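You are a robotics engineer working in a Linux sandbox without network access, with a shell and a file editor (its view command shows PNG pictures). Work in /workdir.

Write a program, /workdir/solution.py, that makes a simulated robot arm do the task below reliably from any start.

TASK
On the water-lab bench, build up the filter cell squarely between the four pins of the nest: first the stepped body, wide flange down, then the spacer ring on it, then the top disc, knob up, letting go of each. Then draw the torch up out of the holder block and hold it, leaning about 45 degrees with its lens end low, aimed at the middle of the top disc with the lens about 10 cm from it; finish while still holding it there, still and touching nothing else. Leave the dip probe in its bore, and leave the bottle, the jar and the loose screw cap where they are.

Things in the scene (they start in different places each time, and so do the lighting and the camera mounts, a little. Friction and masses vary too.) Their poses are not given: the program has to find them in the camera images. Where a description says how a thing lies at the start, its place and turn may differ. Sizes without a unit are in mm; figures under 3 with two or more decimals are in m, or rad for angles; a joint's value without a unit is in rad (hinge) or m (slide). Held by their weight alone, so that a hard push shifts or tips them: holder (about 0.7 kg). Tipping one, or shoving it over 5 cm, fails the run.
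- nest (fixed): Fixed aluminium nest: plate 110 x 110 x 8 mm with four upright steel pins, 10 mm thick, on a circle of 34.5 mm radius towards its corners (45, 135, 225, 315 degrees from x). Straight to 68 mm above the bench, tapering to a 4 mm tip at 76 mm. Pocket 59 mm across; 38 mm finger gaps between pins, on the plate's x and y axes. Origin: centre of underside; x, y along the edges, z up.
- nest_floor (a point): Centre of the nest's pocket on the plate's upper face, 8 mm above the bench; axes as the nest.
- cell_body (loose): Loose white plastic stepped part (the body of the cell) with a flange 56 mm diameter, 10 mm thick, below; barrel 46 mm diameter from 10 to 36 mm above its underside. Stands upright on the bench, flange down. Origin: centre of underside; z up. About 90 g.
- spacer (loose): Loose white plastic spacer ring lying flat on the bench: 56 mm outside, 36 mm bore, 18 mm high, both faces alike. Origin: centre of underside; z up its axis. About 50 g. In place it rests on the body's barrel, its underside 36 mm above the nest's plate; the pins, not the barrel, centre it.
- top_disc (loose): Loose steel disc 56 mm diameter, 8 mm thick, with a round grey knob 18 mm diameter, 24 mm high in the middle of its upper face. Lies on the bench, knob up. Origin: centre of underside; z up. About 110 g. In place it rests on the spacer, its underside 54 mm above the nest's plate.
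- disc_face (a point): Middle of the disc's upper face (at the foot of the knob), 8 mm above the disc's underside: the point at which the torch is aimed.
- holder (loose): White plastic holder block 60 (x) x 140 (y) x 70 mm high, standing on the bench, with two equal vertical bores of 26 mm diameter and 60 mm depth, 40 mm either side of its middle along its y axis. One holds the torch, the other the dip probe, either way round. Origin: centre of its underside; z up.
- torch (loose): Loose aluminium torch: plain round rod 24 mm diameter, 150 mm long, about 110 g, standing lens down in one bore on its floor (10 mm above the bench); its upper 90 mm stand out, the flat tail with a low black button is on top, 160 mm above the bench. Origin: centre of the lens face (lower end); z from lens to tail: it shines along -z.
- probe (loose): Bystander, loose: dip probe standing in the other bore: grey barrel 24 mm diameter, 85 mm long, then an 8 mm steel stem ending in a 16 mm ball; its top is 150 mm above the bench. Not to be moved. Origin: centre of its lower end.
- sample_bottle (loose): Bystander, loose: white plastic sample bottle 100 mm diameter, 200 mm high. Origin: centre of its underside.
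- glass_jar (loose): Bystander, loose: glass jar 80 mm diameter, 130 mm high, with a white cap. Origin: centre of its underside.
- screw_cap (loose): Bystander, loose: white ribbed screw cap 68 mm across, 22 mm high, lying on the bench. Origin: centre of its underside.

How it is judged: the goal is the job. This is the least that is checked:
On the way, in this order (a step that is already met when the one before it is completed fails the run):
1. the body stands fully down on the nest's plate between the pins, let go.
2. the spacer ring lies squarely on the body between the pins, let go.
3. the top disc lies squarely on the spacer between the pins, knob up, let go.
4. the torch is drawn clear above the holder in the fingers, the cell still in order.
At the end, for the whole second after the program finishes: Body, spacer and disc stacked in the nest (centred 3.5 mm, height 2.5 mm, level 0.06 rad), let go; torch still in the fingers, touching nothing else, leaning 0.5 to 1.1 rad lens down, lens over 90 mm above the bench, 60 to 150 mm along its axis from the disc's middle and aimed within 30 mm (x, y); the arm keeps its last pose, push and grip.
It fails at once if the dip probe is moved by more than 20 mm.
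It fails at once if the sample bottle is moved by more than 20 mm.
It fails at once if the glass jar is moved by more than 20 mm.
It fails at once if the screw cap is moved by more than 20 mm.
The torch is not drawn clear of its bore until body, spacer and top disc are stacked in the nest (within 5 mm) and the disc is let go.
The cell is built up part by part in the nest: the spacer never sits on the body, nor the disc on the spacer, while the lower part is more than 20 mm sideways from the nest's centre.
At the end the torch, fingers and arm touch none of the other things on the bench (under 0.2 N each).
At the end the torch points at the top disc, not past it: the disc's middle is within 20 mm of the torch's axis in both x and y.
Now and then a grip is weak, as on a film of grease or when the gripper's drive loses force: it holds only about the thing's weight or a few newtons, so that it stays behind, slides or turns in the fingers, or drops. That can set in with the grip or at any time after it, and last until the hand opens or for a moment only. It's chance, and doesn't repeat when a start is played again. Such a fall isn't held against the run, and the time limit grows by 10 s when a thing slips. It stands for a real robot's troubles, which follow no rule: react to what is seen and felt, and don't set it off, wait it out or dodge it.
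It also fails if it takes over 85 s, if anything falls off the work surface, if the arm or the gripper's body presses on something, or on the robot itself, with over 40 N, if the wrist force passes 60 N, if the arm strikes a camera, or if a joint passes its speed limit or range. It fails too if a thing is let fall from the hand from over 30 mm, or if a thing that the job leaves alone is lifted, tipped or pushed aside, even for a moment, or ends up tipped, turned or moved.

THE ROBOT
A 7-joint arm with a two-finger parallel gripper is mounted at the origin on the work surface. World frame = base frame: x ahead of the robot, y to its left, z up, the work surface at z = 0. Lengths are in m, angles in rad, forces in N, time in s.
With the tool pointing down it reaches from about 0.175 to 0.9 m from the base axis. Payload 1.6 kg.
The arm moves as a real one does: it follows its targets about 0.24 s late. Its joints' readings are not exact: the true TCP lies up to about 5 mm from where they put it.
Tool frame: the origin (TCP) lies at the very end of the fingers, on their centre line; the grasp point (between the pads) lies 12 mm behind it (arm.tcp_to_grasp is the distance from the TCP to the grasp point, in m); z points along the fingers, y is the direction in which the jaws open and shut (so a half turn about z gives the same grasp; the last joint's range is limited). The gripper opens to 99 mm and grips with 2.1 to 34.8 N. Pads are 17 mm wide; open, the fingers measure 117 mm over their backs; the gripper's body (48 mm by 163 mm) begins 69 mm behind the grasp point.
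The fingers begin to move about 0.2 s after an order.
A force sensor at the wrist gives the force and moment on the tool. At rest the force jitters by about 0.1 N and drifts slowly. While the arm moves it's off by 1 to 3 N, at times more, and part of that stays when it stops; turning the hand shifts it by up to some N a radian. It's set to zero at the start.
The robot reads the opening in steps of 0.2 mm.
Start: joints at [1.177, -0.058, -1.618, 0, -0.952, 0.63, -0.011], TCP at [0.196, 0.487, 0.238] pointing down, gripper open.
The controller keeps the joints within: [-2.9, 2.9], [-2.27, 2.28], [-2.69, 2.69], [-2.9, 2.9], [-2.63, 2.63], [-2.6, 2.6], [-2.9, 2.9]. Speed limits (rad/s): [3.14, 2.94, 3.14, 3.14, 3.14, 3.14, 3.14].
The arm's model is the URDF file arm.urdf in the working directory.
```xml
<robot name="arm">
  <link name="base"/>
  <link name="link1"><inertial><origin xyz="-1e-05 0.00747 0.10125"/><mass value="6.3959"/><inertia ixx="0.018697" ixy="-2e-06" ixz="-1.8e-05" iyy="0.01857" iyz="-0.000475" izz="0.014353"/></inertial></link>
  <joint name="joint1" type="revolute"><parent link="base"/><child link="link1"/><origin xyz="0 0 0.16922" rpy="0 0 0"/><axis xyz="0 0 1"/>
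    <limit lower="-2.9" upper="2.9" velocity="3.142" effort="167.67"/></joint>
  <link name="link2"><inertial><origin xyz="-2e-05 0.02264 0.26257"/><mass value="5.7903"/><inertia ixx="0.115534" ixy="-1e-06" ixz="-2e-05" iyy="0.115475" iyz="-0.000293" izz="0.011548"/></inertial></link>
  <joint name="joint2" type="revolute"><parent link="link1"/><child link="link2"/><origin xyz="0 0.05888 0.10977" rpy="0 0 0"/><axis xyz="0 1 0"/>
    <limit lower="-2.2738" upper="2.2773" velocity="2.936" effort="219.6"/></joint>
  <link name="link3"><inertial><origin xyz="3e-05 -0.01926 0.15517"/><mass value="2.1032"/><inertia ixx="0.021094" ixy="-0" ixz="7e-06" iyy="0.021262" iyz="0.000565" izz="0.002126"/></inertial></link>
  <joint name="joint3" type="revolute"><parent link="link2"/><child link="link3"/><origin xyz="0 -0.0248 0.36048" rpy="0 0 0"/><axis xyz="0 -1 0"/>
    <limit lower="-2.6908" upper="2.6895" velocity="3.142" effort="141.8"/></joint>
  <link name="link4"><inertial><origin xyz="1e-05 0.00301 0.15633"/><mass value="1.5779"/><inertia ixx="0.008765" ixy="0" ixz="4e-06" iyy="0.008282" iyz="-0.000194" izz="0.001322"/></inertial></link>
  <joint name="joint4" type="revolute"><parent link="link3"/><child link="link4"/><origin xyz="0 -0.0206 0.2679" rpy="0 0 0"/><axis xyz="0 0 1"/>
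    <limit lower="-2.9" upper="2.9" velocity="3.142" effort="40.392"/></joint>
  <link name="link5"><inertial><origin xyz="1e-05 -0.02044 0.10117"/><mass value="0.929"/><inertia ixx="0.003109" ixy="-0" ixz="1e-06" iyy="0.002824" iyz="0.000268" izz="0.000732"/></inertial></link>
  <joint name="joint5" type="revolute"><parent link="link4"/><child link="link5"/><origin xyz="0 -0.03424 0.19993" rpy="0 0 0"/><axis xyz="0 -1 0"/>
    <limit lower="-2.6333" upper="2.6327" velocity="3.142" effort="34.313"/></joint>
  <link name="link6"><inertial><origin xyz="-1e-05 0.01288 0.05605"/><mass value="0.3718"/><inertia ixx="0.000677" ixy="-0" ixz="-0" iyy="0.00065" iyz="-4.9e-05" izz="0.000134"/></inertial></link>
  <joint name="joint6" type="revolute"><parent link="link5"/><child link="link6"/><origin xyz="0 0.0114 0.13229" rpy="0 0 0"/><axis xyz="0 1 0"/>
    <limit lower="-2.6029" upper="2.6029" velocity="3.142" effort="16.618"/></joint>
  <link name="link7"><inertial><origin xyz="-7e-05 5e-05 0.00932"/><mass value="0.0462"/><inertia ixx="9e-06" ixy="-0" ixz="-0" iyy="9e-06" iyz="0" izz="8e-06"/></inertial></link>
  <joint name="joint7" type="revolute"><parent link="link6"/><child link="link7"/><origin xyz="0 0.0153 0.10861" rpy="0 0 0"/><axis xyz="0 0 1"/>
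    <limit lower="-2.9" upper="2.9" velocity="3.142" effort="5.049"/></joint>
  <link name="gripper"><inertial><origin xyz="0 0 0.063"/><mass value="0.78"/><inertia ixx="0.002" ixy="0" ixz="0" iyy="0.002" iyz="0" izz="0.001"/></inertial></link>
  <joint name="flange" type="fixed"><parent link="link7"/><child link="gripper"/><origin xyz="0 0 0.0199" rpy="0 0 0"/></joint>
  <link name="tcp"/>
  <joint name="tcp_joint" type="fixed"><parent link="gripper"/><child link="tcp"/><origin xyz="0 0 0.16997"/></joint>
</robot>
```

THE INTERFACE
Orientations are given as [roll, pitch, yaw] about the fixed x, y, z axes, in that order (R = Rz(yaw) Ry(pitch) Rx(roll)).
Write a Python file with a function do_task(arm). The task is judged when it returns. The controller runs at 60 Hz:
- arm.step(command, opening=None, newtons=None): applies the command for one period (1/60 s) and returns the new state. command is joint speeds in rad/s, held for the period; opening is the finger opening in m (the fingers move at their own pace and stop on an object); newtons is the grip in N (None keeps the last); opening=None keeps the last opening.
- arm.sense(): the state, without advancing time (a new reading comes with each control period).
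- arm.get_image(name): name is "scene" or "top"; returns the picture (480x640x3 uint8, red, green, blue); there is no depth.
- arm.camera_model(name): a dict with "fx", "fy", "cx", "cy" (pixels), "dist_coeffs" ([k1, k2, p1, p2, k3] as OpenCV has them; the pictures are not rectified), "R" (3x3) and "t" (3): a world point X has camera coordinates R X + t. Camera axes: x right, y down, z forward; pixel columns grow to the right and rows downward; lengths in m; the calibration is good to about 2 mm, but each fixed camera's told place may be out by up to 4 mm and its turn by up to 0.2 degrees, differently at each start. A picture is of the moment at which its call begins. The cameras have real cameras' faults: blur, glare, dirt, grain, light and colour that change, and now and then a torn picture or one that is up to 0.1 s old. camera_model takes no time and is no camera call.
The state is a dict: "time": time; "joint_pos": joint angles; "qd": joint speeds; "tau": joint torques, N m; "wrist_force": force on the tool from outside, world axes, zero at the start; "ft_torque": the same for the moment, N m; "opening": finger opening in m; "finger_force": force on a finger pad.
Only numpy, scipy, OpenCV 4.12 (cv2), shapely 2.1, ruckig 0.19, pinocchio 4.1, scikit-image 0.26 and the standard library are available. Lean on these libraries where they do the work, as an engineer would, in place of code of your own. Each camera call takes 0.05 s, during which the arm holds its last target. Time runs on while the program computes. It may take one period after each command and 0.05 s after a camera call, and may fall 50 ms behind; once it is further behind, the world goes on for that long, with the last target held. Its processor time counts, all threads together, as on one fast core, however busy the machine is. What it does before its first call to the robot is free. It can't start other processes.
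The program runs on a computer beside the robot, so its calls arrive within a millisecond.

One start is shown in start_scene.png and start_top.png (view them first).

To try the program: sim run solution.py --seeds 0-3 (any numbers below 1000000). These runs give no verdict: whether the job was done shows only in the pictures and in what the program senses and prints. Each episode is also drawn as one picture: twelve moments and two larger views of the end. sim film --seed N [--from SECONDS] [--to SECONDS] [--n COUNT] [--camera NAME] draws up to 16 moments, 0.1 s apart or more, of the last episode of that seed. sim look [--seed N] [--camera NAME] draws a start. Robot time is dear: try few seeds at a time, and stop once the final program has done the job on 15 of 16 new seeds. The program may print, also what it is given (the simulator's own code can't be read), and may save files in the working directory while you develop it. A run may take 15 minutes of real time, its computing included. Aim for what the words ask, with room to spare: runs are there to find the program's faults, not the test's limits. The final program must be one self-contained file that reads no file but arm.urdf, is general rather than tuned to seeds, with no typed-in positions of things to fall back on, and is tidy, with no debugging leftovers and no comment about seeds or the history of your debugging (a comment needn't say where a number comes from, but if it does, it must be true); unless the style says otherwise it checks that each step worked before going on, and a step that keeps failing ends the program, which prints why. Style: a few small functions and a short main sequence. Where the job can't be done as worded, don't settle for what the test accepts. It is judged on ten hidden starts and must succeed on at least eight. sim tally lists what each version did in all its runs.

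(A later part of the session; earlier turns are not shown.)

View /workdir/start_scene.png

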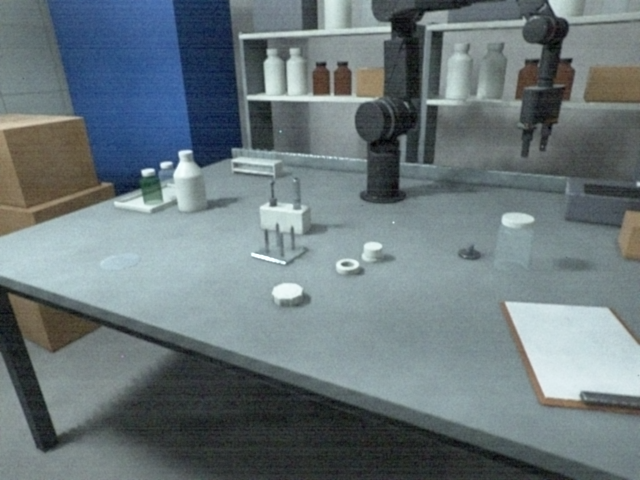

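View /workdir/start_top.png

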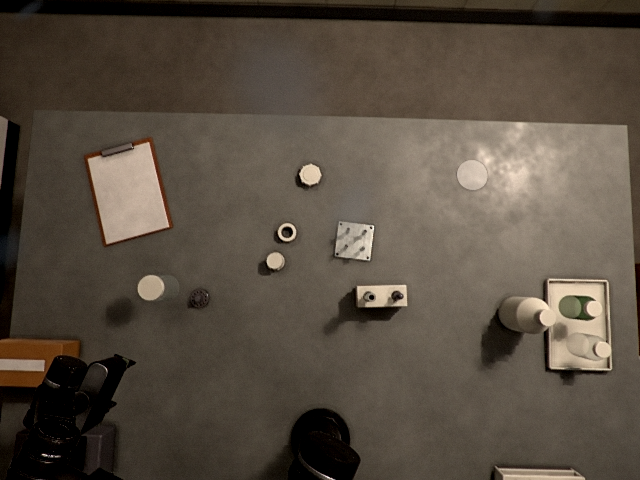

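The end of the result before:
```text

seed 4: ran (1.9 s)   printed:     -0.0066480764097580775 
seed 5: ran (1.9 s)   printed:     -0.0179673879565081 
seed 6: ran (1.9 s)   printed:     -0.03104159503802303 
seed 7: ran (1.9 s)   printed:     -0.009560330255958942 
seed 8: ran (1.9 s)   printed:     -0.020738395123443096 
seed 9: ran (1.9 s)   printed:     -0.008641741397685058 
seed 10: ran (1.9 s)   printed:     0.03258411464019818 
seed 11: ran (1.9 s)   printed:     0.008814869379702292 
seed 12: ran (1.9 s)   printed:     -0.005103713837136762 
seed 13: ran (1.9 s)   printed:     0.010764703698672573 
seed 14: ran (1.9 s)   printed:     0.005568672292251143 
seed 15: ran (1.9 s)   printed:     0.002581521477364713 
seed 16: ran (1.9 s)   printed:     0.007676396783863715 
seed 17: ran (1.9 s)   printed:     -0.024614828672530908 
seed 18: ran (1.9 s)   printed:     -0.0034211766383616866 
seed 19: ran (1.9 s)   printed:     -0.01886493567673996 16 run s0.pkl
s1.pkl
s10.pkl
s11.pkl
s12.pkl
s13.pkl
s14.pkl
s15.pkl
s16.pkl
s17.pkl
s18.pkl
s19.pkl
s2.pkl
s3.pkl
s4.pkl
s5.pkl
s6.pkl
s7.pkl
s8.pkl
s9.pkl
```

```bash
cd /workdir; cat > ortho.py <<'E'
import numpy as np,cv2,pickle,sys
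def proj(c,P):
    P=np.asarray(P,float); X=P@c['R'].T+c['t']; x=X[...,0]/X[...,2]; y=X[...,1]/X[...,2]
    k1,k2,p1,p2,k3=c['dist_coeffs']; r=x*x+y*y; f=1+r*(k1+r*(k2+r*k3))
    return np.stack([c['fx']*(x*f+2*p1*x*y+p2*(r+2*x*x))+c['cx'],c['fy']*(y*f+p1*(r+2*y*y)+2*p2*x*y)+c['cy']],-1)
def ortho(im,c,z=0,res=.002):
    xs=np.arange(.85,.15,-res); ys=np.arange(.6,-.6,-res)
    X,Y=np.meshgrid(xs,ys,indexing='ij'); uv=proj(c,np.stack([X,Y,X*0+z],-1)).astype(np.float32)
    return cv2.remap(im,uv[...,0],uv[...,1],cv2.INTER_CUBIC)
if __name__=='__main__':
  for k in range(2):
    t=[]
    for s in range(k*10,k*10+10):
        d=pickle.load(open(f'data/s{s}.pkl','rb')); im=np.median(d['top'],0).astype(np.uint8)
        o=ortho(im,d['cam']['top']); cv2.putText(o,str(s),(5,20),0,.7,(255,255,0),2); t.append(o)
    t+= [t[0]*0]*2
    cv2.imwrite(f'pics/o{k}.png',np.vstack([np.hstack(t[i:i+3]) for i in range(0,12,3)])[...,::-1])
E
python3 ortho.py
```

View /workdir/pics/o0.png

View /workdir/pics/o1.png

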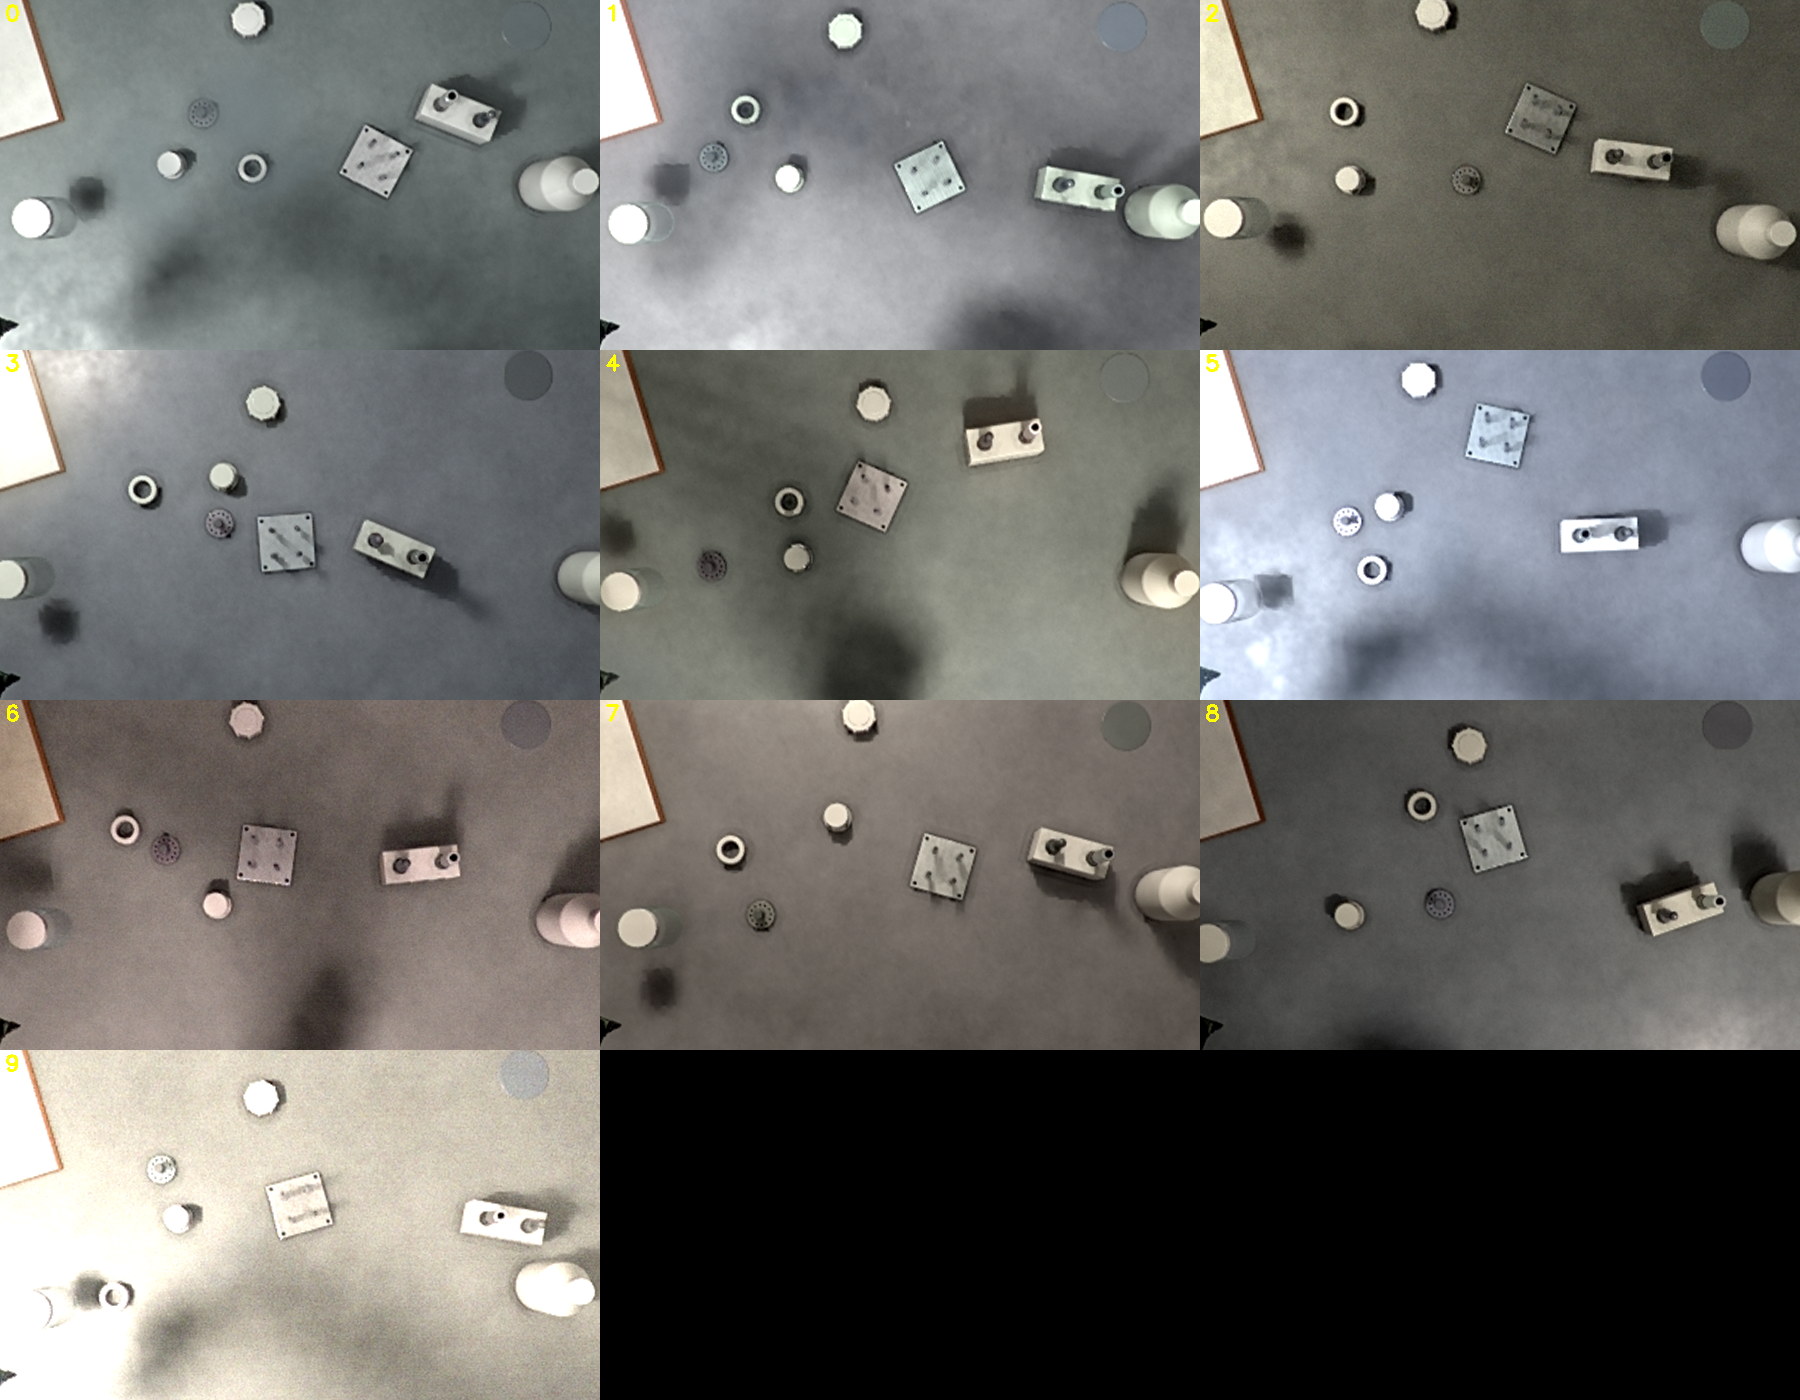

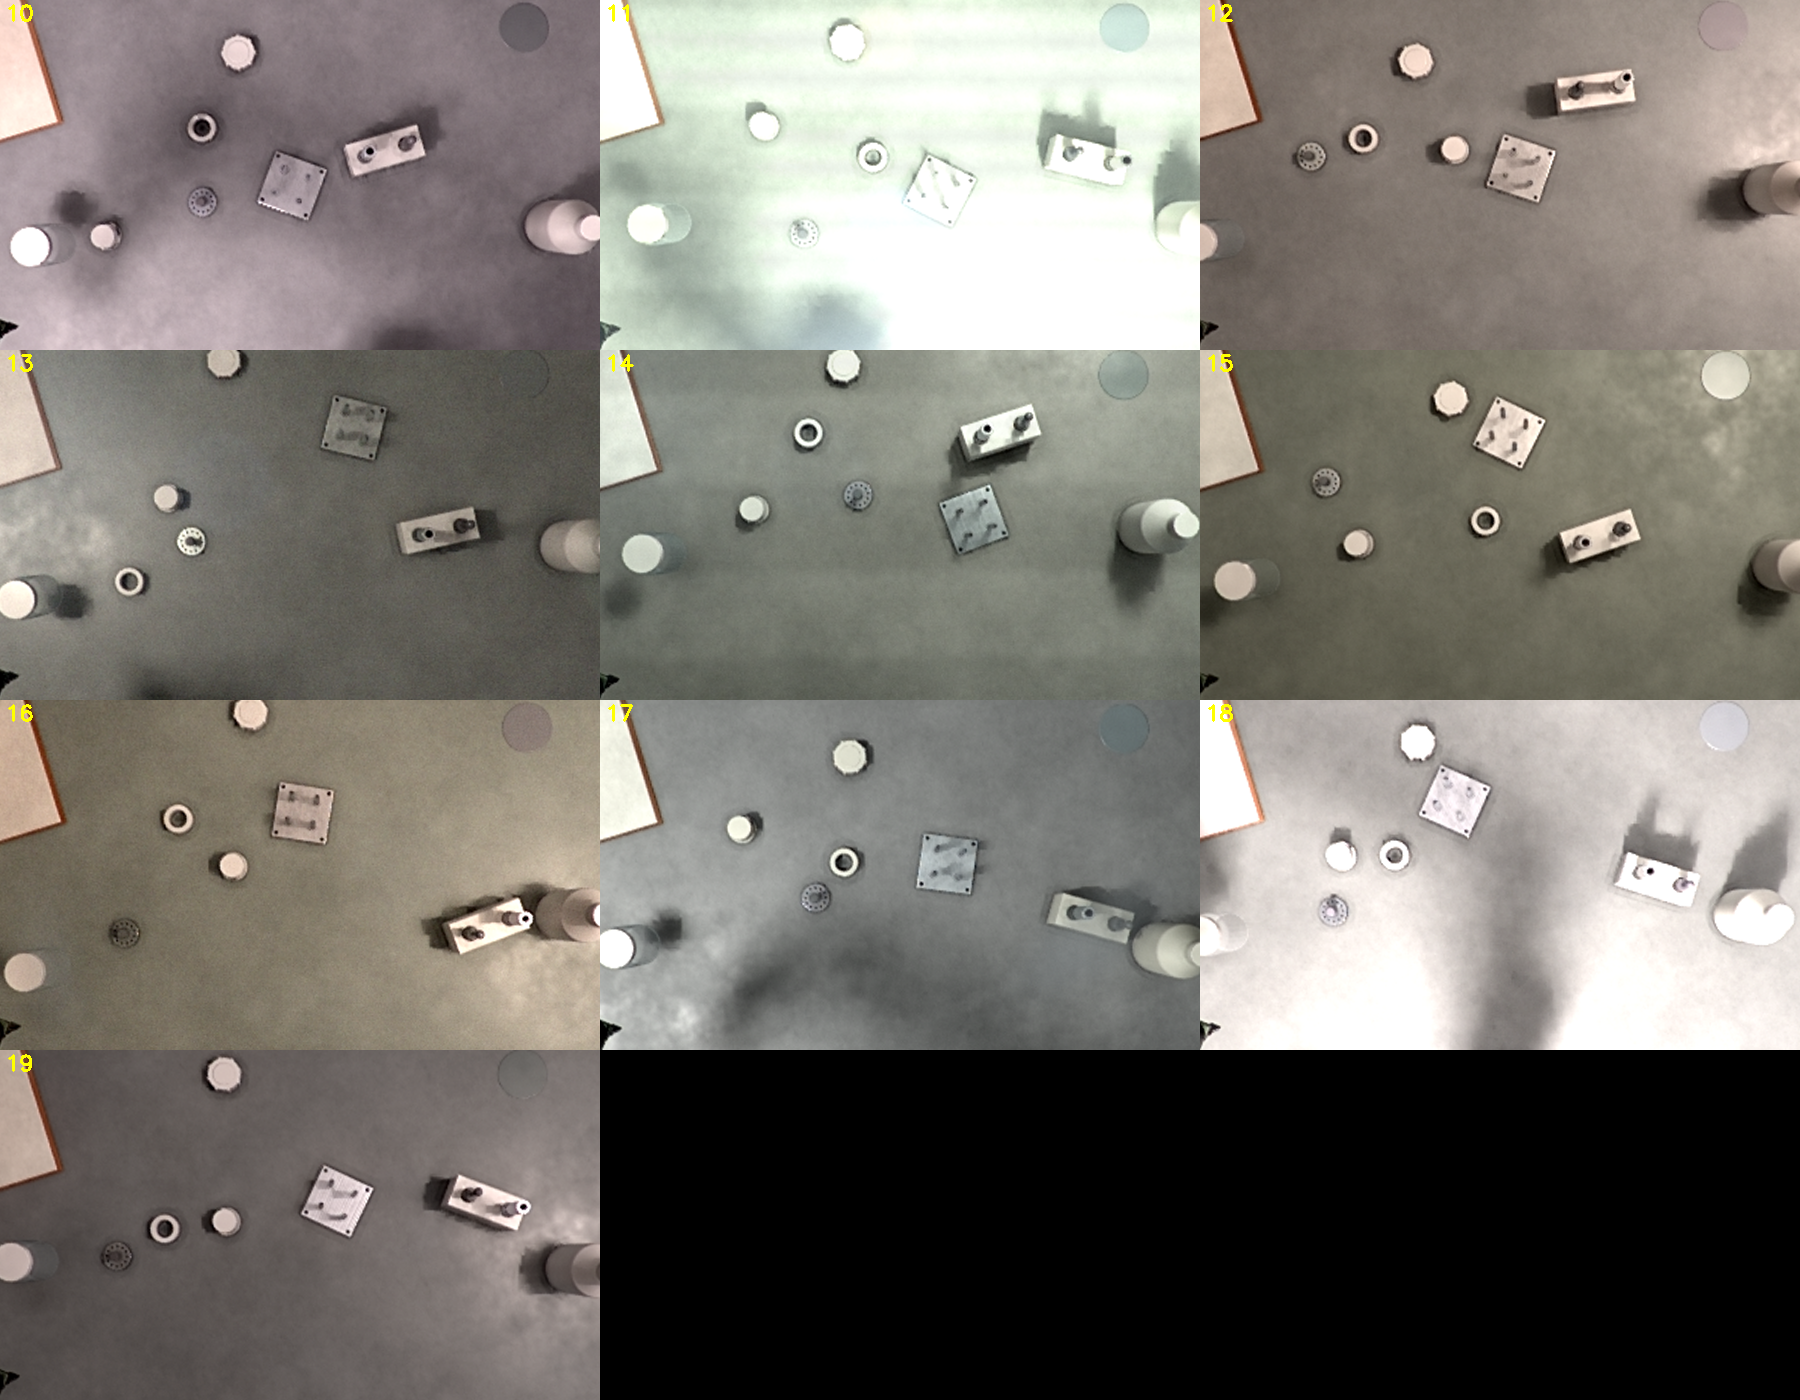

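```bash
cd /workdir; cat > z.py <<'E'
import numpy as np,cv2,pickle,sys
t=[]
for s in (0,9,11,13):
    d=pickle.load(open(f'data/s{s}.pkl','rb')); 
    a=np.median(d['top'],0).astype(np.uint8)[170:340,170:470]
    b=np.median(d['scene'],0).astype(np.uint8)[150:320,200:500]
    t.append(cv2.resize(np.hstack([a,b]),None,fx=3,fy=3,interpolation=cv2.INTER_CUBIC))
cv2.imwrite('pics/z.png',np.vstack(t)[...,::-1])
t=[]
for s in range(20):
    d=pickle.load(open(f'data/s{s}.pkl','rb')); 
    b=np.median(d['scene'],0).astype(np.uint8)[130:330,160:600]; t.append(b)
    for n in('top','scene'):
        A=np.array(d[n]).astype(float); m=np.median(A,0)
        print(s,n,np.round([np.abs(a-m).mean() for a in A],1),np.round([a.mean() for a in A],0), np.round(-d['cam'][n]['R'].T@d['cam'][n]['t'],3))
cv2.imwrite('pics/z2.png',np.vstack([np.hstack(t[i:i+4]) for i in range(0,20,4)])[...,::-1])
E
python3 z.py
```

View /workdir/pics/z.png

View /workdir/pics/z2.png

```text
0 top [1.1 1.1 1.1 1.1 1.1 1.1] [100. 100. 100. 100. 100. 100.] [ 0.431 -0.013  1.291]
0 scene [5.8 7.7 8.6 7.7 6.6 6.3] [121. 113. 114. 120. 122. 123.] [1.487 0.479 0.5  ]
1 top [1.1 1.1 1.1 1.1 1.1 1.1] [132. 132. 132. 132. 132. 132.] [0.433 0.007 1.275]
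1 scene [1.5 1.8 2.3 2.2 1.8 1.5] [107. 107. 108. 108. 107. 107.] [1.471 0.499 0.503]
2 top [4.9 5.1 5.2 5.2 5.1 5. ] [78. 78. 78. 79. 79. 78.] [ 0.429 -0.021  1.274]
2 scene [1.1 1.6 1.8 1.6 1.5 1.1] [114. 115. 115. 113. 113. 113.] [1.461 0.504 0.497]
3 top [1.6 1.6 1.6 1.6 1.6 1.6] [89. 89. 89. 89. 89. 89.] [ 0.458 -0.024  1.307]
3 scene [1.3 1.7 2.1 2.  1.7 1.3] [117. 118. 118. 117. 117. 117.] [1.477 0.503 0.497]
4 top [3.6 4.5 5.4 5.5 4.5 3.6] [87. 87. 87. 88. 87. 87.] [ 0.449 -0.022  1.3  ]
4 scene [2.9 3.5 4.4 4.5 3.6 2.8] [109. 109. 108. 108. 108. 109.] [1.501 0.494 0.49 ]
5 top [1. 1. 1. 1. 1. 1.] [139. 139. 139. 139. 139. 139.] [ 0.436 -0.013  1.307]
5 scene [2.5 2.6 2.7 2.7 2.6 2.7] [106. 106. 106. 106. 106. 106.] [1.499 0.499 0.498]
6 top [5.9 6.3 6.3 6.4 6.2 5.9] [95. 95. 94. 94. 94. 95.] [ 0.428 -0.009  1.272]
6 scene [1.2 1.2 1.2 1.1 1.2 1.2] [113. 113. 113. 113. 113. 113.] [1.489 0.505 0.505]
7 top [1.2 1.2 1.3 1.3 1.2 1.2] [91. 91. 91. 90. 90. 90.] [ 0.418 -0.013  1.283]
7 scene [0.6 0.6 0.7 0.7 0.6 0.6] [91. 91. 91. 91. 91. 91.] [1.463 0.484 0.477]
8 top [4.5 5.7 7.1 7.  5.6 4.5] [69. 69. 69. 69. 69. 69.] [0.432 0.002 1.308]
8 scene [0.3 0.3 0.3 0.3 0.3 0.3] [128. 128. 128. 128. 128. 128.] [1.486 0.517 0.495]
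9 top [8.3 8.3 8.3 8.3 8.4 8.3] [174. 174. 174. 174. 174. 174.] [ 0.445 -0.019  1.291]
9 scene [0.6 0.6 0.6 0.6 0.6 0.6] [120. 119. 120. 120. 120. 120.] [1.46  0.498 0.504]
10 top [1.7 1.7 1.7 1.7 1.7 1.7] [111. 111. 111. 111. 111. 111.] [ 0.428 -0.019  1.295]
10 scene [0.5 0.5 0.5 0.5 0.5 0.5] [107. 107. 107. 107. 107. 107.] [1.498 0.491 0.478]
11 top [13.1 16.8 21.2 21.7 16.8 12.9] [200. 199. 198. 199. 201. 201.] [ 0.444 -0.012  1.308]
11 scene [0.4 0.4 0.4 0.4 0.4 0.4] [88. 88. 88. 88. 88. 88.] [1.47  0.494 0.51 ]
12 top [1.7 1.7 1.7 1.7 1.7 1.7] [114. 114. 114. 114. 114. 114.] [0.441 0.    1.28 ]
12 scene [0.6 0.7 0.8 0.8 0.7 0.6] [121. 121. 121. 121. 121. 121.] [1.5   0.508 0.481]
13 top [4.7 4.7 4.7 4.7 4.7 4.7] [79. 80. 80. 79. 79. 79.] [ 0.456 -0.003  1.302]
13 scene [0.6 0.6 0.6 0.6 0.6 0.6] [121. 121. 121. 121. 121. 121.] [1.461 0.51  0.478]
14 top [10.5 13.8 16.9 16.9 14.2 10.7] [100.  98.  99. 100. 101. 100.] [0.461 0.    1.283]
14 scene [ 8.3 10.  12.1 13.  10.3  8. ] [111. 111. 114. 116. 115. 112.] [1.462 0.516 0.514]
15 top [1.5 1.5 1.5 1.5 1.5 1.5] [92. 92. 92. 92. 92. 92.] [ 0.46  -0.025  1.301]
15 scene [1.  1.2 1.4 1.5 1.2 1. ] [92. 92. 92. 92. 92. 92.] [1.47  0.489 0.473]
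16 top [4.5 4.5 4.5 4.5 4.5 4.5] [104. 104. 104. 104. 104. 104.] [ 0.42  -0.013  1.273]
16 scene [0.8 0.9 1.1 1.1 0.9 0.8] [100. 100. 100. 100. 100. 100.] [1.473 0.511 0.489]
17 top [3.3 4.1 5.  4.9 4.1 3.3] [104. 104. 104. 104. 103. 104.] [0.437 0.015 1.303]
17 scene [1.2 1.5 1.9 1.8 1.5 1.2] [136. 136. 136. 136. 136. 137.] [1.469 0.499 0.479]
18 top [1.6 1.6 1.6 1.6 1.6 1.6] [178. 178. 178. 178. 178. 178.] [ 0.462 -0.007  1.294]
18 scene [3.6 4.4 5.6 5.7 4.4 3.6] [89. 90. 91. 91. 90. 89.] [1.496 0.499 0.506]
19 top [1.1 1.1 1.1 1.1 1.1 1.1] [84. 84. 84. 84. 84. 84.] [ 0.453 -0.013  1.298]
19 scene [0.8 0.8 0.9 0.9 0.8 0.8] [115. 115. 115. 115. 115. 115.] [1.497 0.495 0.491]
```

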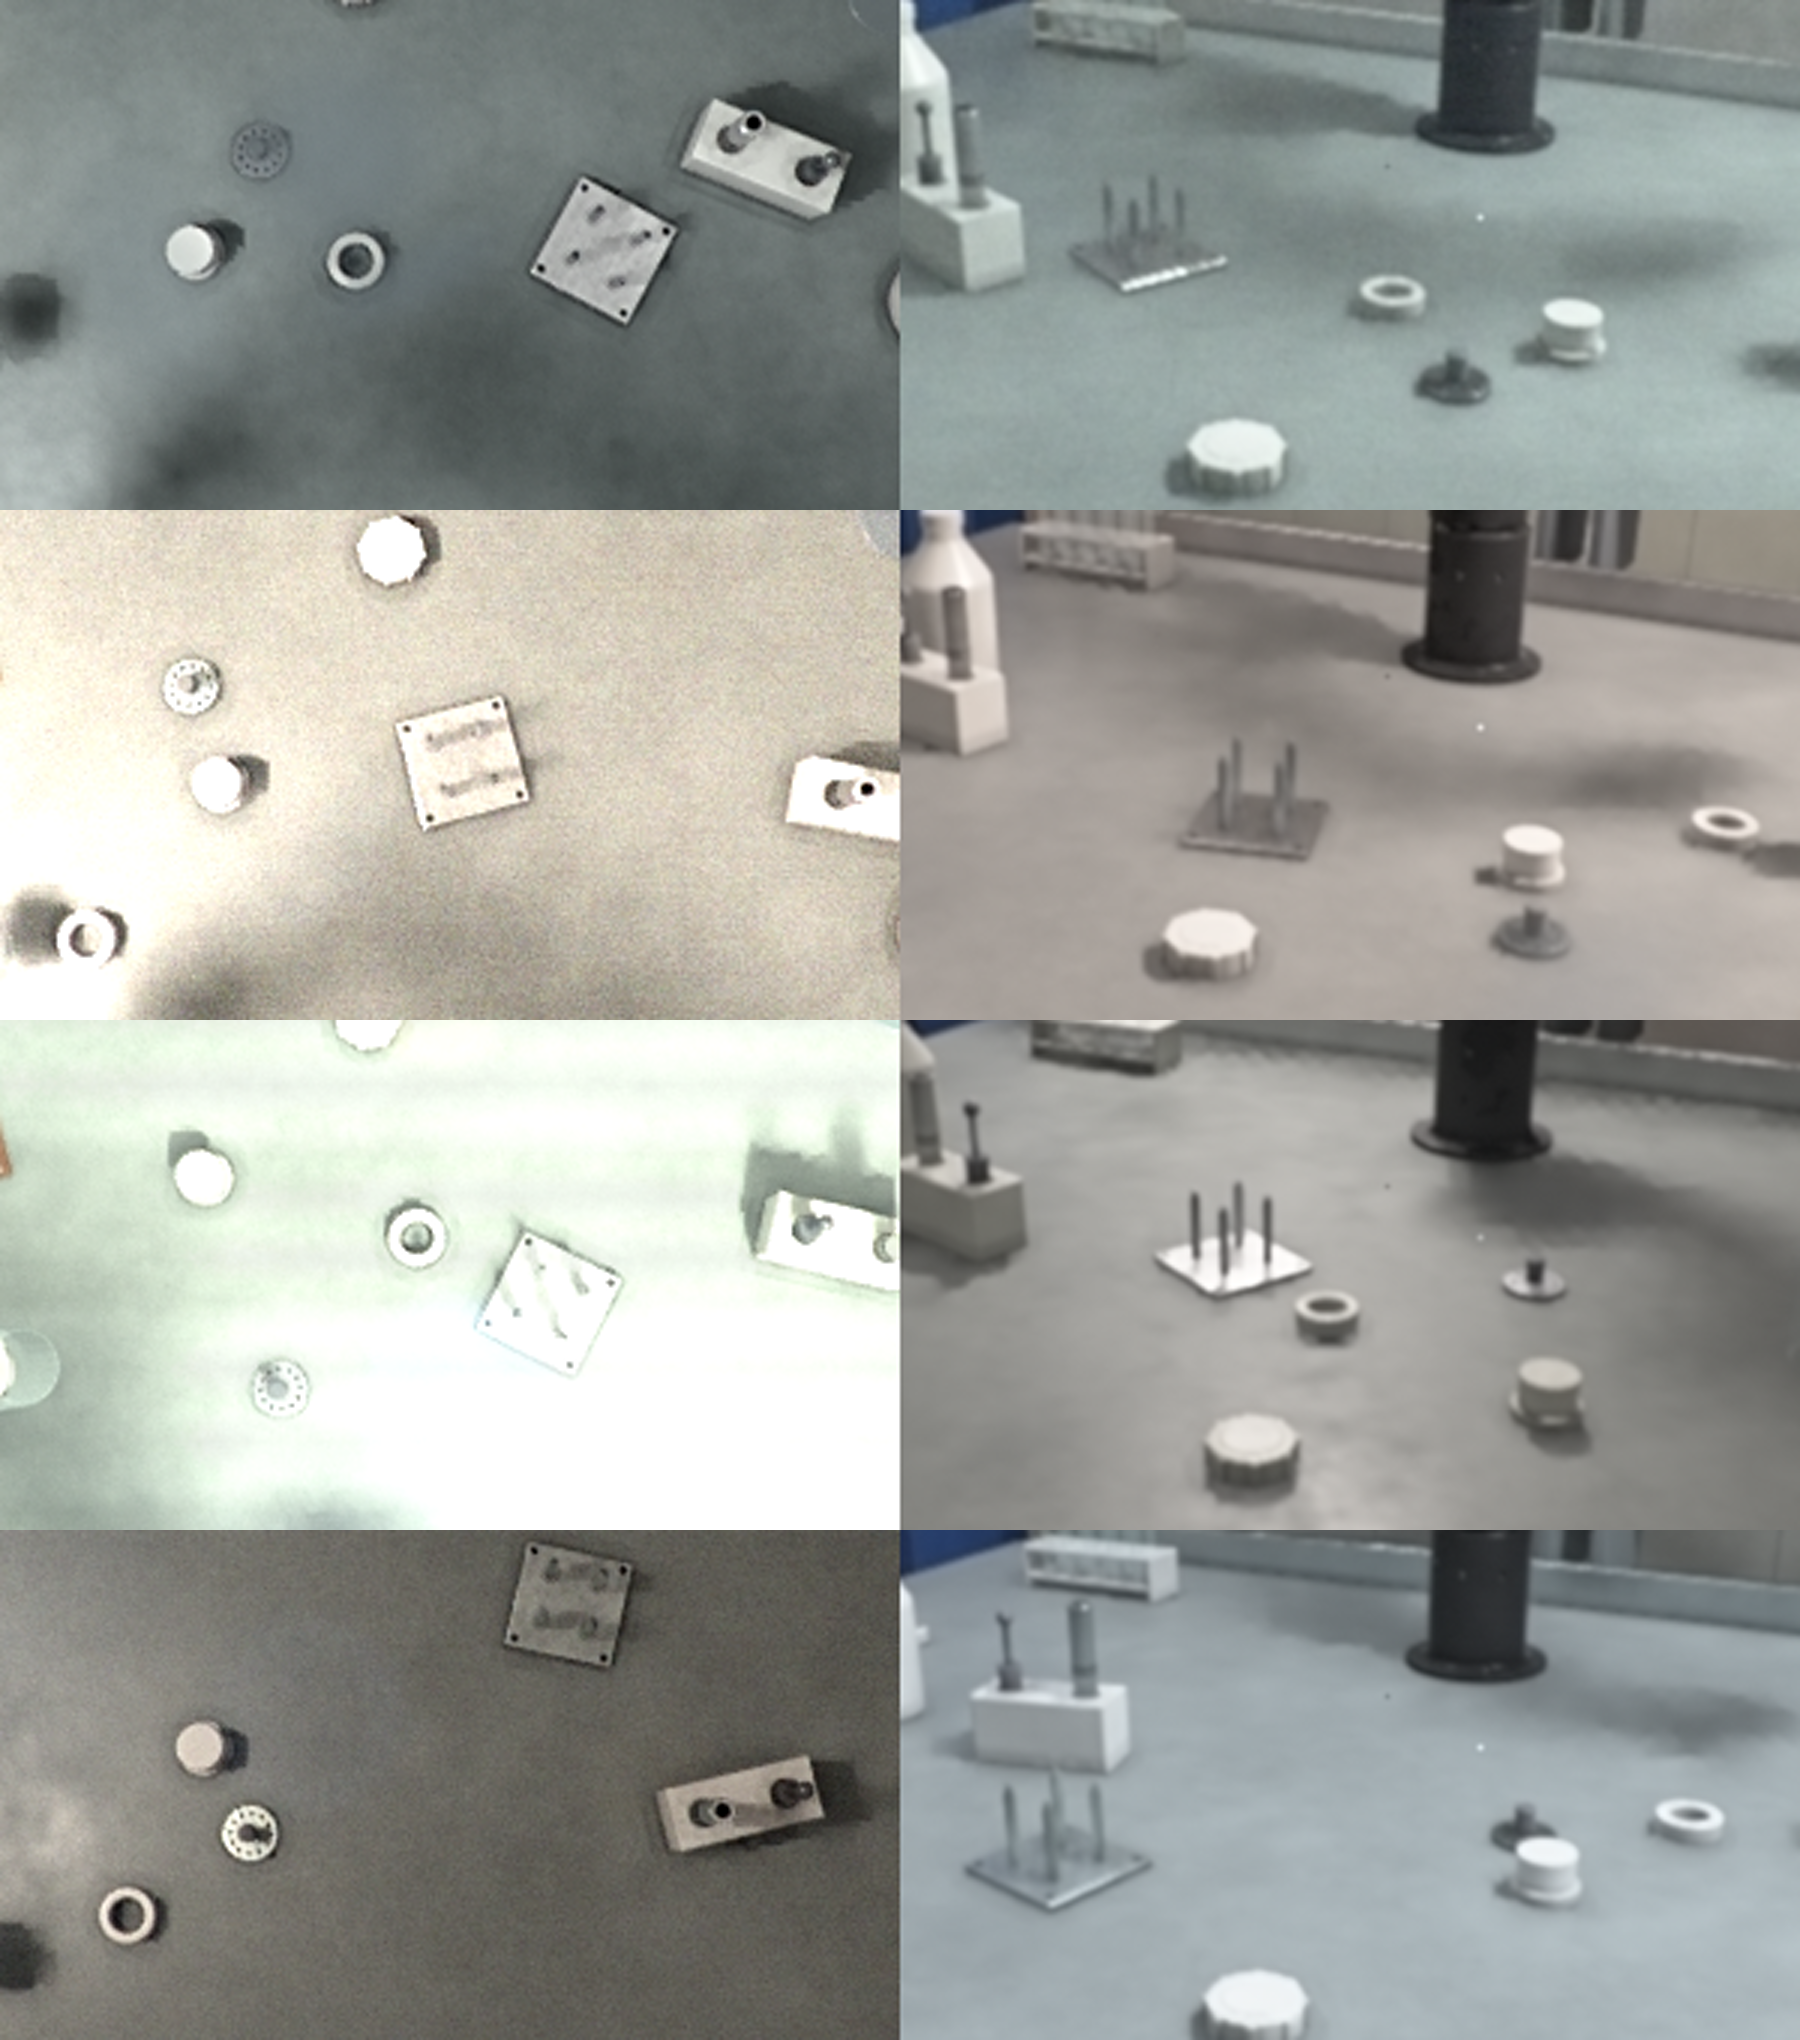

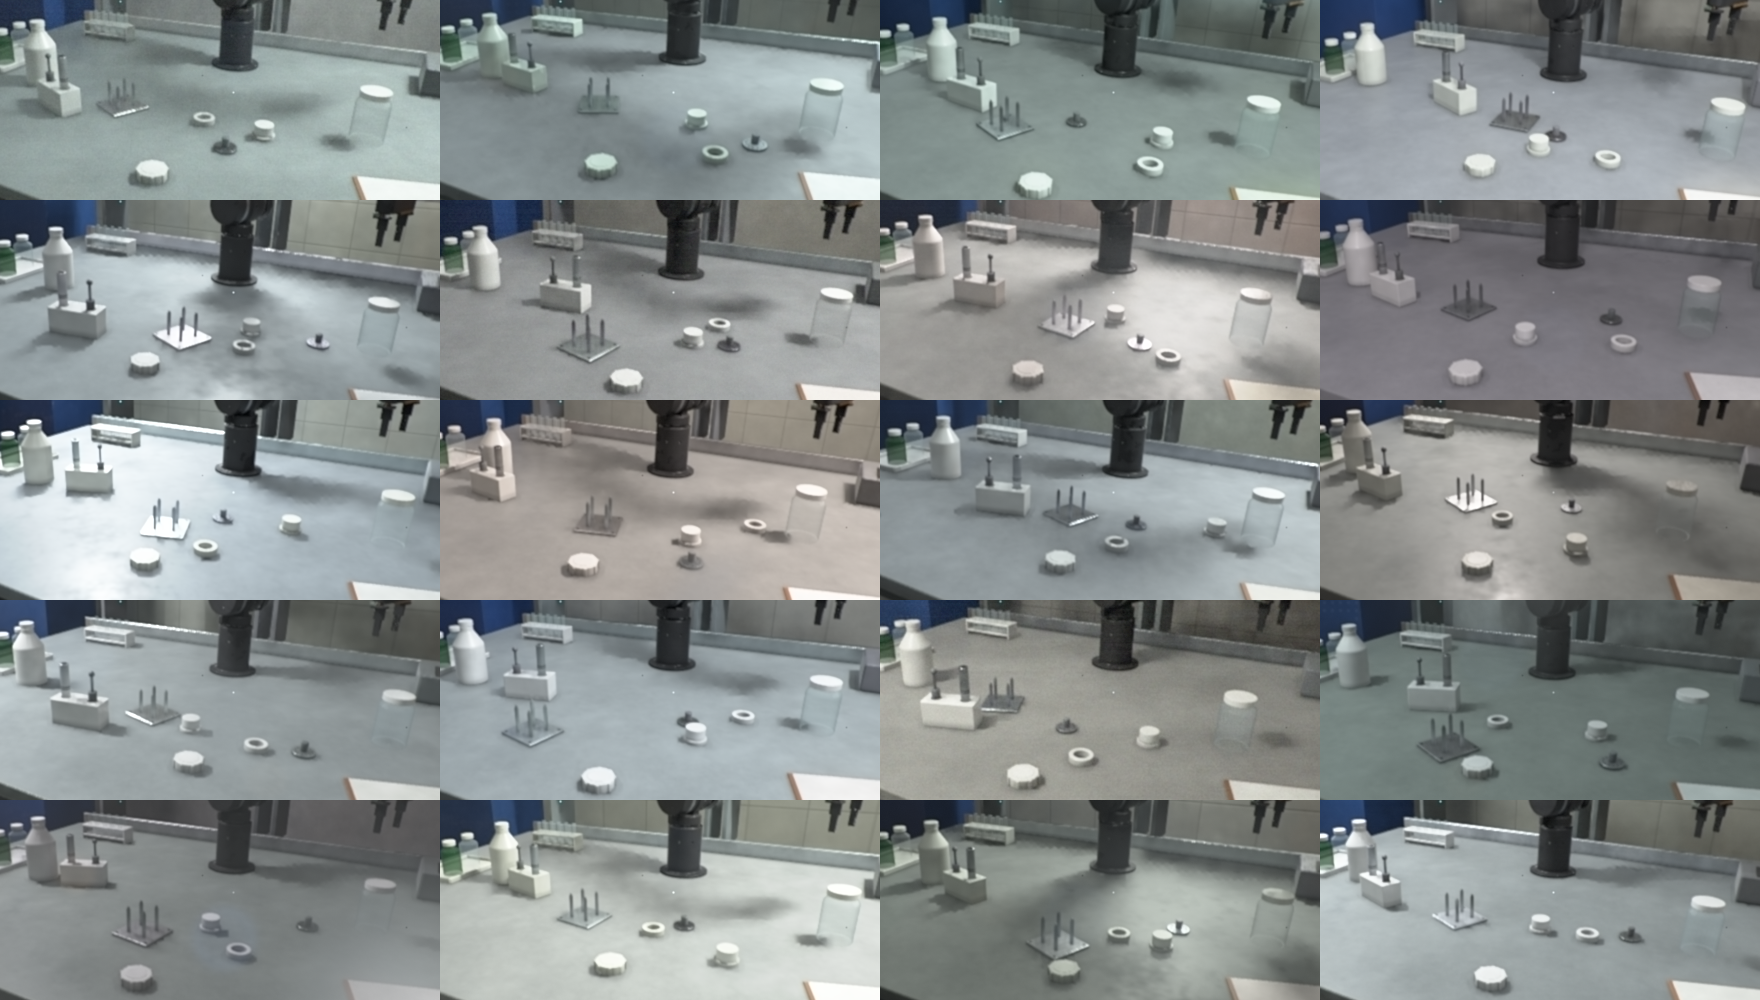

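```bash
cd /workdir; cat > vis.py <<'E'
import numpy as np, cv2
CELL=0.002
XS=np.arange(0.2,0.92,CELL); YS=np.arange(-0.66,0.66,CELL)
GRID=np.stack(np.meshgrid(XS,YS,indexing='ij'),-1)
def project(cam,P):
    X=P@cam['R'].T+cam['t']; x,y=X[...,0]/X[...,2],X[...,1]/X[...,2]
    k1,k2,p1,p2,k3=cam['dist_coeffs']; r=x*x+y*y; f=1+r*(k1+r*(k2+r*k3))
    return np.stack([cam['fx']*(x*f+2*p1*x*y+p2*(r+2*x*x))+cam['cx'],cam['fy']*(y*f+p1*(r+2*y*y)+2*p2*x*y)+cam['cy']],-1)
class View:
    def __init__(s,frames,cam):
        s.cam=cam; s.gray=np.mean(frames,axis=(0,3),dtype=np.float32); s.cache={}
    def plane(s,z):
        g=GRID[::8,::8]
        uv=project(s.cam,np.dstack([GRID,np.full(GRID.shape[:2],z)])).astype(np.float32)
        return cv2.remap(s.gray,uv,None,cv2.INTER_CUBIC,borderMode=cv2.BORDER_REPLICATE)
    def edges(s,z):
        if z not in s.cache:
            im=cv2.GaussianBlur(s.plane(z),(0,0),0.8)
            g=(cv2.Sobel(im,-1,0,1)+1j*cv2.Sobel(im,-1,1,0))/8
            m=np.abs(g); u=g/np.hypot(m,np.float32(3*np.median(m[::4,::4])+1))
            s.cache[z]=u
        return s.cache[z]
def circle(r,at=0):
    n=np.exp(2j*np.pi*np.arange(48)/48); return at+r*n,n
def box(w,h):
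    t=np.linspace(-.9,.9,30); o=np.ones(30)
    return np.concatenate([w/2+.5j*h*t,-w/2+.5j*h*t,.5j*h+.5*w*t,-.5j*h+.5*w*t]),np.concatenate([o,-o,1j*o,-1j*o])
def dots(r,ats):
    c=[circle(r,a) for a in ats]; return np.concatenate([p for p,n in c]),np.concatenate([n for p,n in c])
def kernel(p,n):
    h=int(np.abs(p).max()/CELL)+2; K=np.zeros((2*h+1,2*h+1),complex)
    x,y=p.real/CELL+h,p.imag/CELL+h
    for i in (0,1):
        for j in (0,1):
            a,b=x.astype(int)+i,y.astype(int)+j
            np.add.at(K,(a,b),n*(1-abs(x-a))*(1-abs(y-b)))
    return K/len(p)
def match(view,model,yaw=0):
    S=0; t=np.exp(1j*yaw)
    for z,(p,n),sign,w in model:
        u=view.edges(z)
        if sign: K=kernel(p*t,-sign*n*t)
        else: u=u*u; K=kernel(p*t,(n*t)**2)
        S=S+w*(cv2.filter2D(np.ascontiguousarray(u.real),-1,K.real)+cv2.filter2D(np.ascontiguousarray(u.imag),-1,K.imag))
    return S/sum(m[3] for m in model)
corners=np.array([1+1j,1-1j,-1+1j,-1-1j])
M=dict(
 body=[(.036,circle(.023),1,2),(.010,circle(.028),0,1)],
 spacer=[(.018,circle(.028),1,1),(.018,circle(.018),-1,1)],
 disc=[(.008,circle(.028),0,1),(.008,circle(.023),-1,1),(.008,circle(.017),1,1),(.032,circle(.009),0,.5)],
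 cap=[(.022,circle(.034),1,1)],
 jar=[(.130,circle(.038),1,1)],
 bottle=[(.2,circle(.02),1,1),(.0,circle(.05),0,1)],
 nest=[(.008,box(.11,.11),0,1),(.008,dots(.004,.046*corners),-1,1)],
 holder=[(.07,box(.06,.14),1,1),(.07,dots(.013,[.04j,-.04j]),-1,.5)],
 torch=[(.16,circle(.006),-1,1),(.16,circle(.012),1,.5)],
)
E
cat > t1.py <<'E'
from vis import *; import pickle,time
res={}
for s in range(20):
    d=pickle.load(open(f'data/s{s}.pkl','rb')); v=View(d['top'],d['cam']['top']); t0=time.time(); o=f'{s:2d} '; res[s]={}
    for k,m in M.items():
        yaws={'nest':np.radians(np.arange(-45,45,5)),'holder':np.radians(np.arange(-90,90,6))}.get(k,[0])
        SS=np.array([match(v,m,y) for y in yaws]); S=SS.max(0); i=np.unravel_index(S.argmax(),S.shape); b=S[i]
        S[np.linalg.norm(GRID-GRID[i],axis=-1)<.04]=0
        res[s][k]=(*GRID[i],yaws[SS[:,i[0],i[1]].argmax()])
        o+=f'{k[:3]} {GRID[i][0]:.2f},{GRID[i][1]:5.2f} {b:.2f}/{S.max():.2f}|'
    print(o,round(time.time()-t0,1))
pickle.dump(res,open('res.pkl','wb'))
E
python3 t1.py
```

```text
 0 bod 0.52, 0.26 0.89/0.72|spa 0.51, 0.09 0.99/0.65|dis 0.81, 0.10 0.38/0.35|cap 0.81, 0.10 0.96/0.80|jar 0.47,-0.43 0.77/0.70|bot 0.48,-0.48 0.76/0.50|nes 0.53,-0.15 0.75/0.35|hol 0.62,-0.30 0.87/0.44|tor 0.63,-0.27 0.78/0.56| 5.1
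 1 bod 0.49, 0.22 0.92/0.75|spa 0.63, 0.31 0.99/0.58|dis 0.53, 0.37 0.43/0.37|cap 0.78, 0.11 0.95/0.64|jar 0.42,-0.46 0.66/0.66|bot 0.43,-0.50 0.70/0.49|nes 0.50,-0.06 0.93/0.33|hol 0.47,-0.34 0.87/0.44|tor 0.47,-0.38 0.93/0.58| 4.6
 2 bod 0.49, 0.30 0.88/0.63|spa 0.63, 0.31 0.99/0.63|dis 0.62, 0.30 0.49/0.44|cap 0.82, 0.13 0.96/0.85|jar 0.40,-0.43 0.72/0.66|bot 0.39,-0.48 0.71/0.46|nes 0.61,-0.08 0.82/0.33|hol 0.53,-0.25 0.76/0.43|tor 0.25,-0.60 0.62/0.62| 4.9
 3 bod 0.60, 0.15 0.87/0.57|spa 0.57, 0.31 0.99/0.55|dis 0.50, 0.16 0.47/0.43|cap 0.74, 0.07 0.91/0.85|jar 0.40, 0.53 0.70/0.66|bot 0.40,-0.56 0.64/0.58|nes 0.47, 0.03 0.94/0.35|hol 0.45,-0.18 0.87/0.44|tor 0.49, 0.05 0.67/0.66| 4.5
 4 bod 0.44, 0.20 0.80/0.76|spa 0.55, 0.22 0.99/0.56|dis 0.75, 0.05 0.44/0.43|cap 0.74, 0.05 0.96/0.79|jar 0.38, 0.50 0.78/0.54|bot 0.39,-0.49 0.67/0.50|nes 0.56, 0.06 0.87/0.33|hol 0.66,-0.20 0.87/0.41|tor 0.67,-0.24 0.96/0.57| 4.1
 5 bod 0.53, 0.22 0.88/0.69|spa 0.41, 0.25 0.99/0.57|dis 0.41, 0.24 0.46/0.44|cap 0.79, 0.16 0.95/0.60|jar 0.35, 0.51 0.66/0.64|bot 0.46,-0.53 0.75/0.52|nes 0.68, 0.01 0.68/0.34|hol 0.48,-0.19 0.87/0.46|tor 0.68,-0.02 0.66/0.64| 4.3
 6 bod 0.44, 0.17 0.94/0.72|spa 0.59, 0.35 0.99/0.51|dis 0.55, 0.27 0.36/0.35|cap 0.80, 0.11 0.93/0.68|jar 0.39, 0.49 0.64/0.56|bot 0.41,-0.52 0.64/0.58|nes 0.54, 0.07 0.75/0.30|hol 0.52,-0.23 0.81/0.40|tor 0.52,-0.27 0.82/0.65| 4.7
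 7 bod 0.61, 0.12 0.91/0.74|spa 0.55, 0.34 0.99/0.60|dis 0.82, 0.08 0.55/0.46|cap 0.81, 0.08 0.93/0.78|jar 0.40, 0.47 0.84/0.64|bot 0.46,-0.52 0.67/0.52|nes 0.52,-0.08 0.90/0.38|hol 0.54,-0.33 0.76/0.40|tor 0.53,-0.37 0.76/0.60| 5.0
 8 bod 0.42, 0.30 0.96/0.75|spa 0.64, 0.15 0.99/0.55|dis 0.44, 0.12 0.53/0.44|cap 0.76, 0.06 0.94/0.62|jar 0.37, 0.53 0.88/0.54|bot 0.45,-0.55 0.66/0.46|nes 0.57, 0.01 0.88/0.36|hol 0.43,-0.35 0.82/0.43|tor 0.45,-0.38 0.82/0.56| 4.3
 9 bod 0.51, 0.24 0.65/0.52|spa 0.36, 0.37 0.74/0.54|dis 0.36, 0.36 0.43/0.39|cap 0.75, 0.08 0.93/0.55|jar 0.38,-0.43 0.56/0.40|bot 0.38,-0.48 0.56/0.39|nes 0.54, 0.00 0.89/0.32|hol 0.50,-0.39 0.75/0.44|tor 0.51,-0.35 0.81/0.59| 4.3
10 bod 0.38, 0.38 0.86/0.79|spa 0.59, 0.19 0.99/0.61|dis 0.45, 0.19 0.48/0.37|cap 0.74, 0.12 0.95/0.74|jar 0.36, 0.49 0.74/0.71|bot 0.40,-0.50 0.76/0.45|nes 0.48, 0.02 0.88/0.34|hol 0.54,-0.16 0.88/0.46|tor 0.53,-0.12 0.66/0.63| 4.3
11 bod 0.60, 0.27 0.84/0.56|spa 0.53, 0.05 0.98/0.42|dis 0.38, 0.19 0.46/0.36|cap 0.76, 0.10 0.92/0.75|jar 0.41, 0.46 0.80/0.55|bot 0.40,-0.56 0.48/0.41|nes 0.47,-0.08 0.71/0.36|hol 0.53,-0.36 0.62/0.39|tor 0.46,-0.04 0.60/0.60| 4.9
12 bod 0.55, 0.09 0.95/0.65|spa 0.57, 0.27 0.99/0.46|dis 0.54, 0.38 0.55/0.43|cap 0.72, 0.17 0.95/0.65|jar 0.37, 0.55 0.94/0.54|bot 0.47,-0.54 0.63/0.56|nes 0.51,-0.04 0.85/0.36|hol 0.66,-0.18 0.86/0.45|tor 0.66,-0.22 0.79/0.64| 4.7
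13 bod 0.55, 0.26 0.86/0.69|spa 0.39, 0.34 0.99/0.59|dis 0.47, 0.22 0.50/0.44|cap 0.82, 0.15 0.94/0.90|jar 0.46,-0.47 0.66/0.55|bot 0.46,-0.53 0.68/0.49|nes 0.69,-0.11 0.86/0.33|hol 0.49,-0.26 0.89/0.41|tor 0.48,-0.23 0.65/0.63| 4.9
14 bod 0.53, 0.29 0.94/0.66|spa 0.68, 0.18 0.99/0.53|dis 0.56, 0.08 0.56/0.41|cap 0.81, 0.11 0.96/0.71|jar 0.45, 0.46 0.91/0.54|bot 0.50,-0.48 0.62/0.50|nes 0.51,-0.15 0.91/0.35|hol 0.68,-0.19 0.88/0.40|tor 0.67,-0.15 0.69/0.61| 4.3
15 bod 0.46, 0.28 0.97/0.80|spa 0.51, 0.03 0.99/0.54|dis 0.59, 0.35 0.49/0.43|cap 0.75, 0.10 0.95/0.64|jar 0.40, 0.48 0.95/0.62|bot 0.42,-0.55 0.67/0.47|nes 0.68,-0.02 0.87/0.33|hol 0.48,-0.19 0.94/0.48|tor 0.57, 0.30 0.64/0.59| 5.0
16 bod 0.52, 0.13 0.92/0.71|spa 0.61, 0.24 0.99/0.50|dis 0.82, 0.10 0.44/0.38|cap 0.82, 0.10 0.94/0.61|jar 0.32, 0.49 0.90/0.54|bot 0.42,-0.52 0.64/0.57|nes 0.62,-0.00 0.86/0.37|hol 0.40,-0.36 0.80/0.48|tor 0.41,-0.40 0.93/0.63| 4.9
17 bod 0.59, 0.32 0.88/0.73|spa 0.52, 0.11 0.99/0.64|dis 0.74, 0.10 0.46/0.46|cap 0.73, 0.10 0.95/0.80|jar 0.36,-0.46 0.68/0.63|bot 0.36,-0.51 0.72/0.44|nes 0.52,-0.09 0.66/0.37|hol 0.42,-0.37 0.87/0.40|tor 0.43,-0.33 0.62/0.61| 4.9
18 bod 0.54, 0.32 0.72/0.50|spa 0.54, 0.21 0.97/0.43|dis 0.43, 0.33 0.48/0.32|cap 0.76, 0.16 0.94/0.60|jar 0.39, 0.53 0.64/0.49|bot 0.42,-0.48 0.53/0.34|nes 0.65, 0.09 0.90/0.34|hol 0.49,-0.30 0.72/0.46|tor 0.50,-0.26 0.68/0.65| 4.4
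19 bod 0.51, 0.15 0.97/0.79|spa 0.49, 0.27 0.99/0.52|dis 0.80, 0.15 0.55/0.47|cap 0.80, 0.15 0.96/0.69|jar 0.43, 0.52 0.95/0.68|bot 0.41,-0.54 0.70/0.57|nes 0.55,-0.07 0.95/0.36|hol 0.54,-0.35 0.78/0.46|tor 0.53,-0.39 0.95/0.60| 4.5
```

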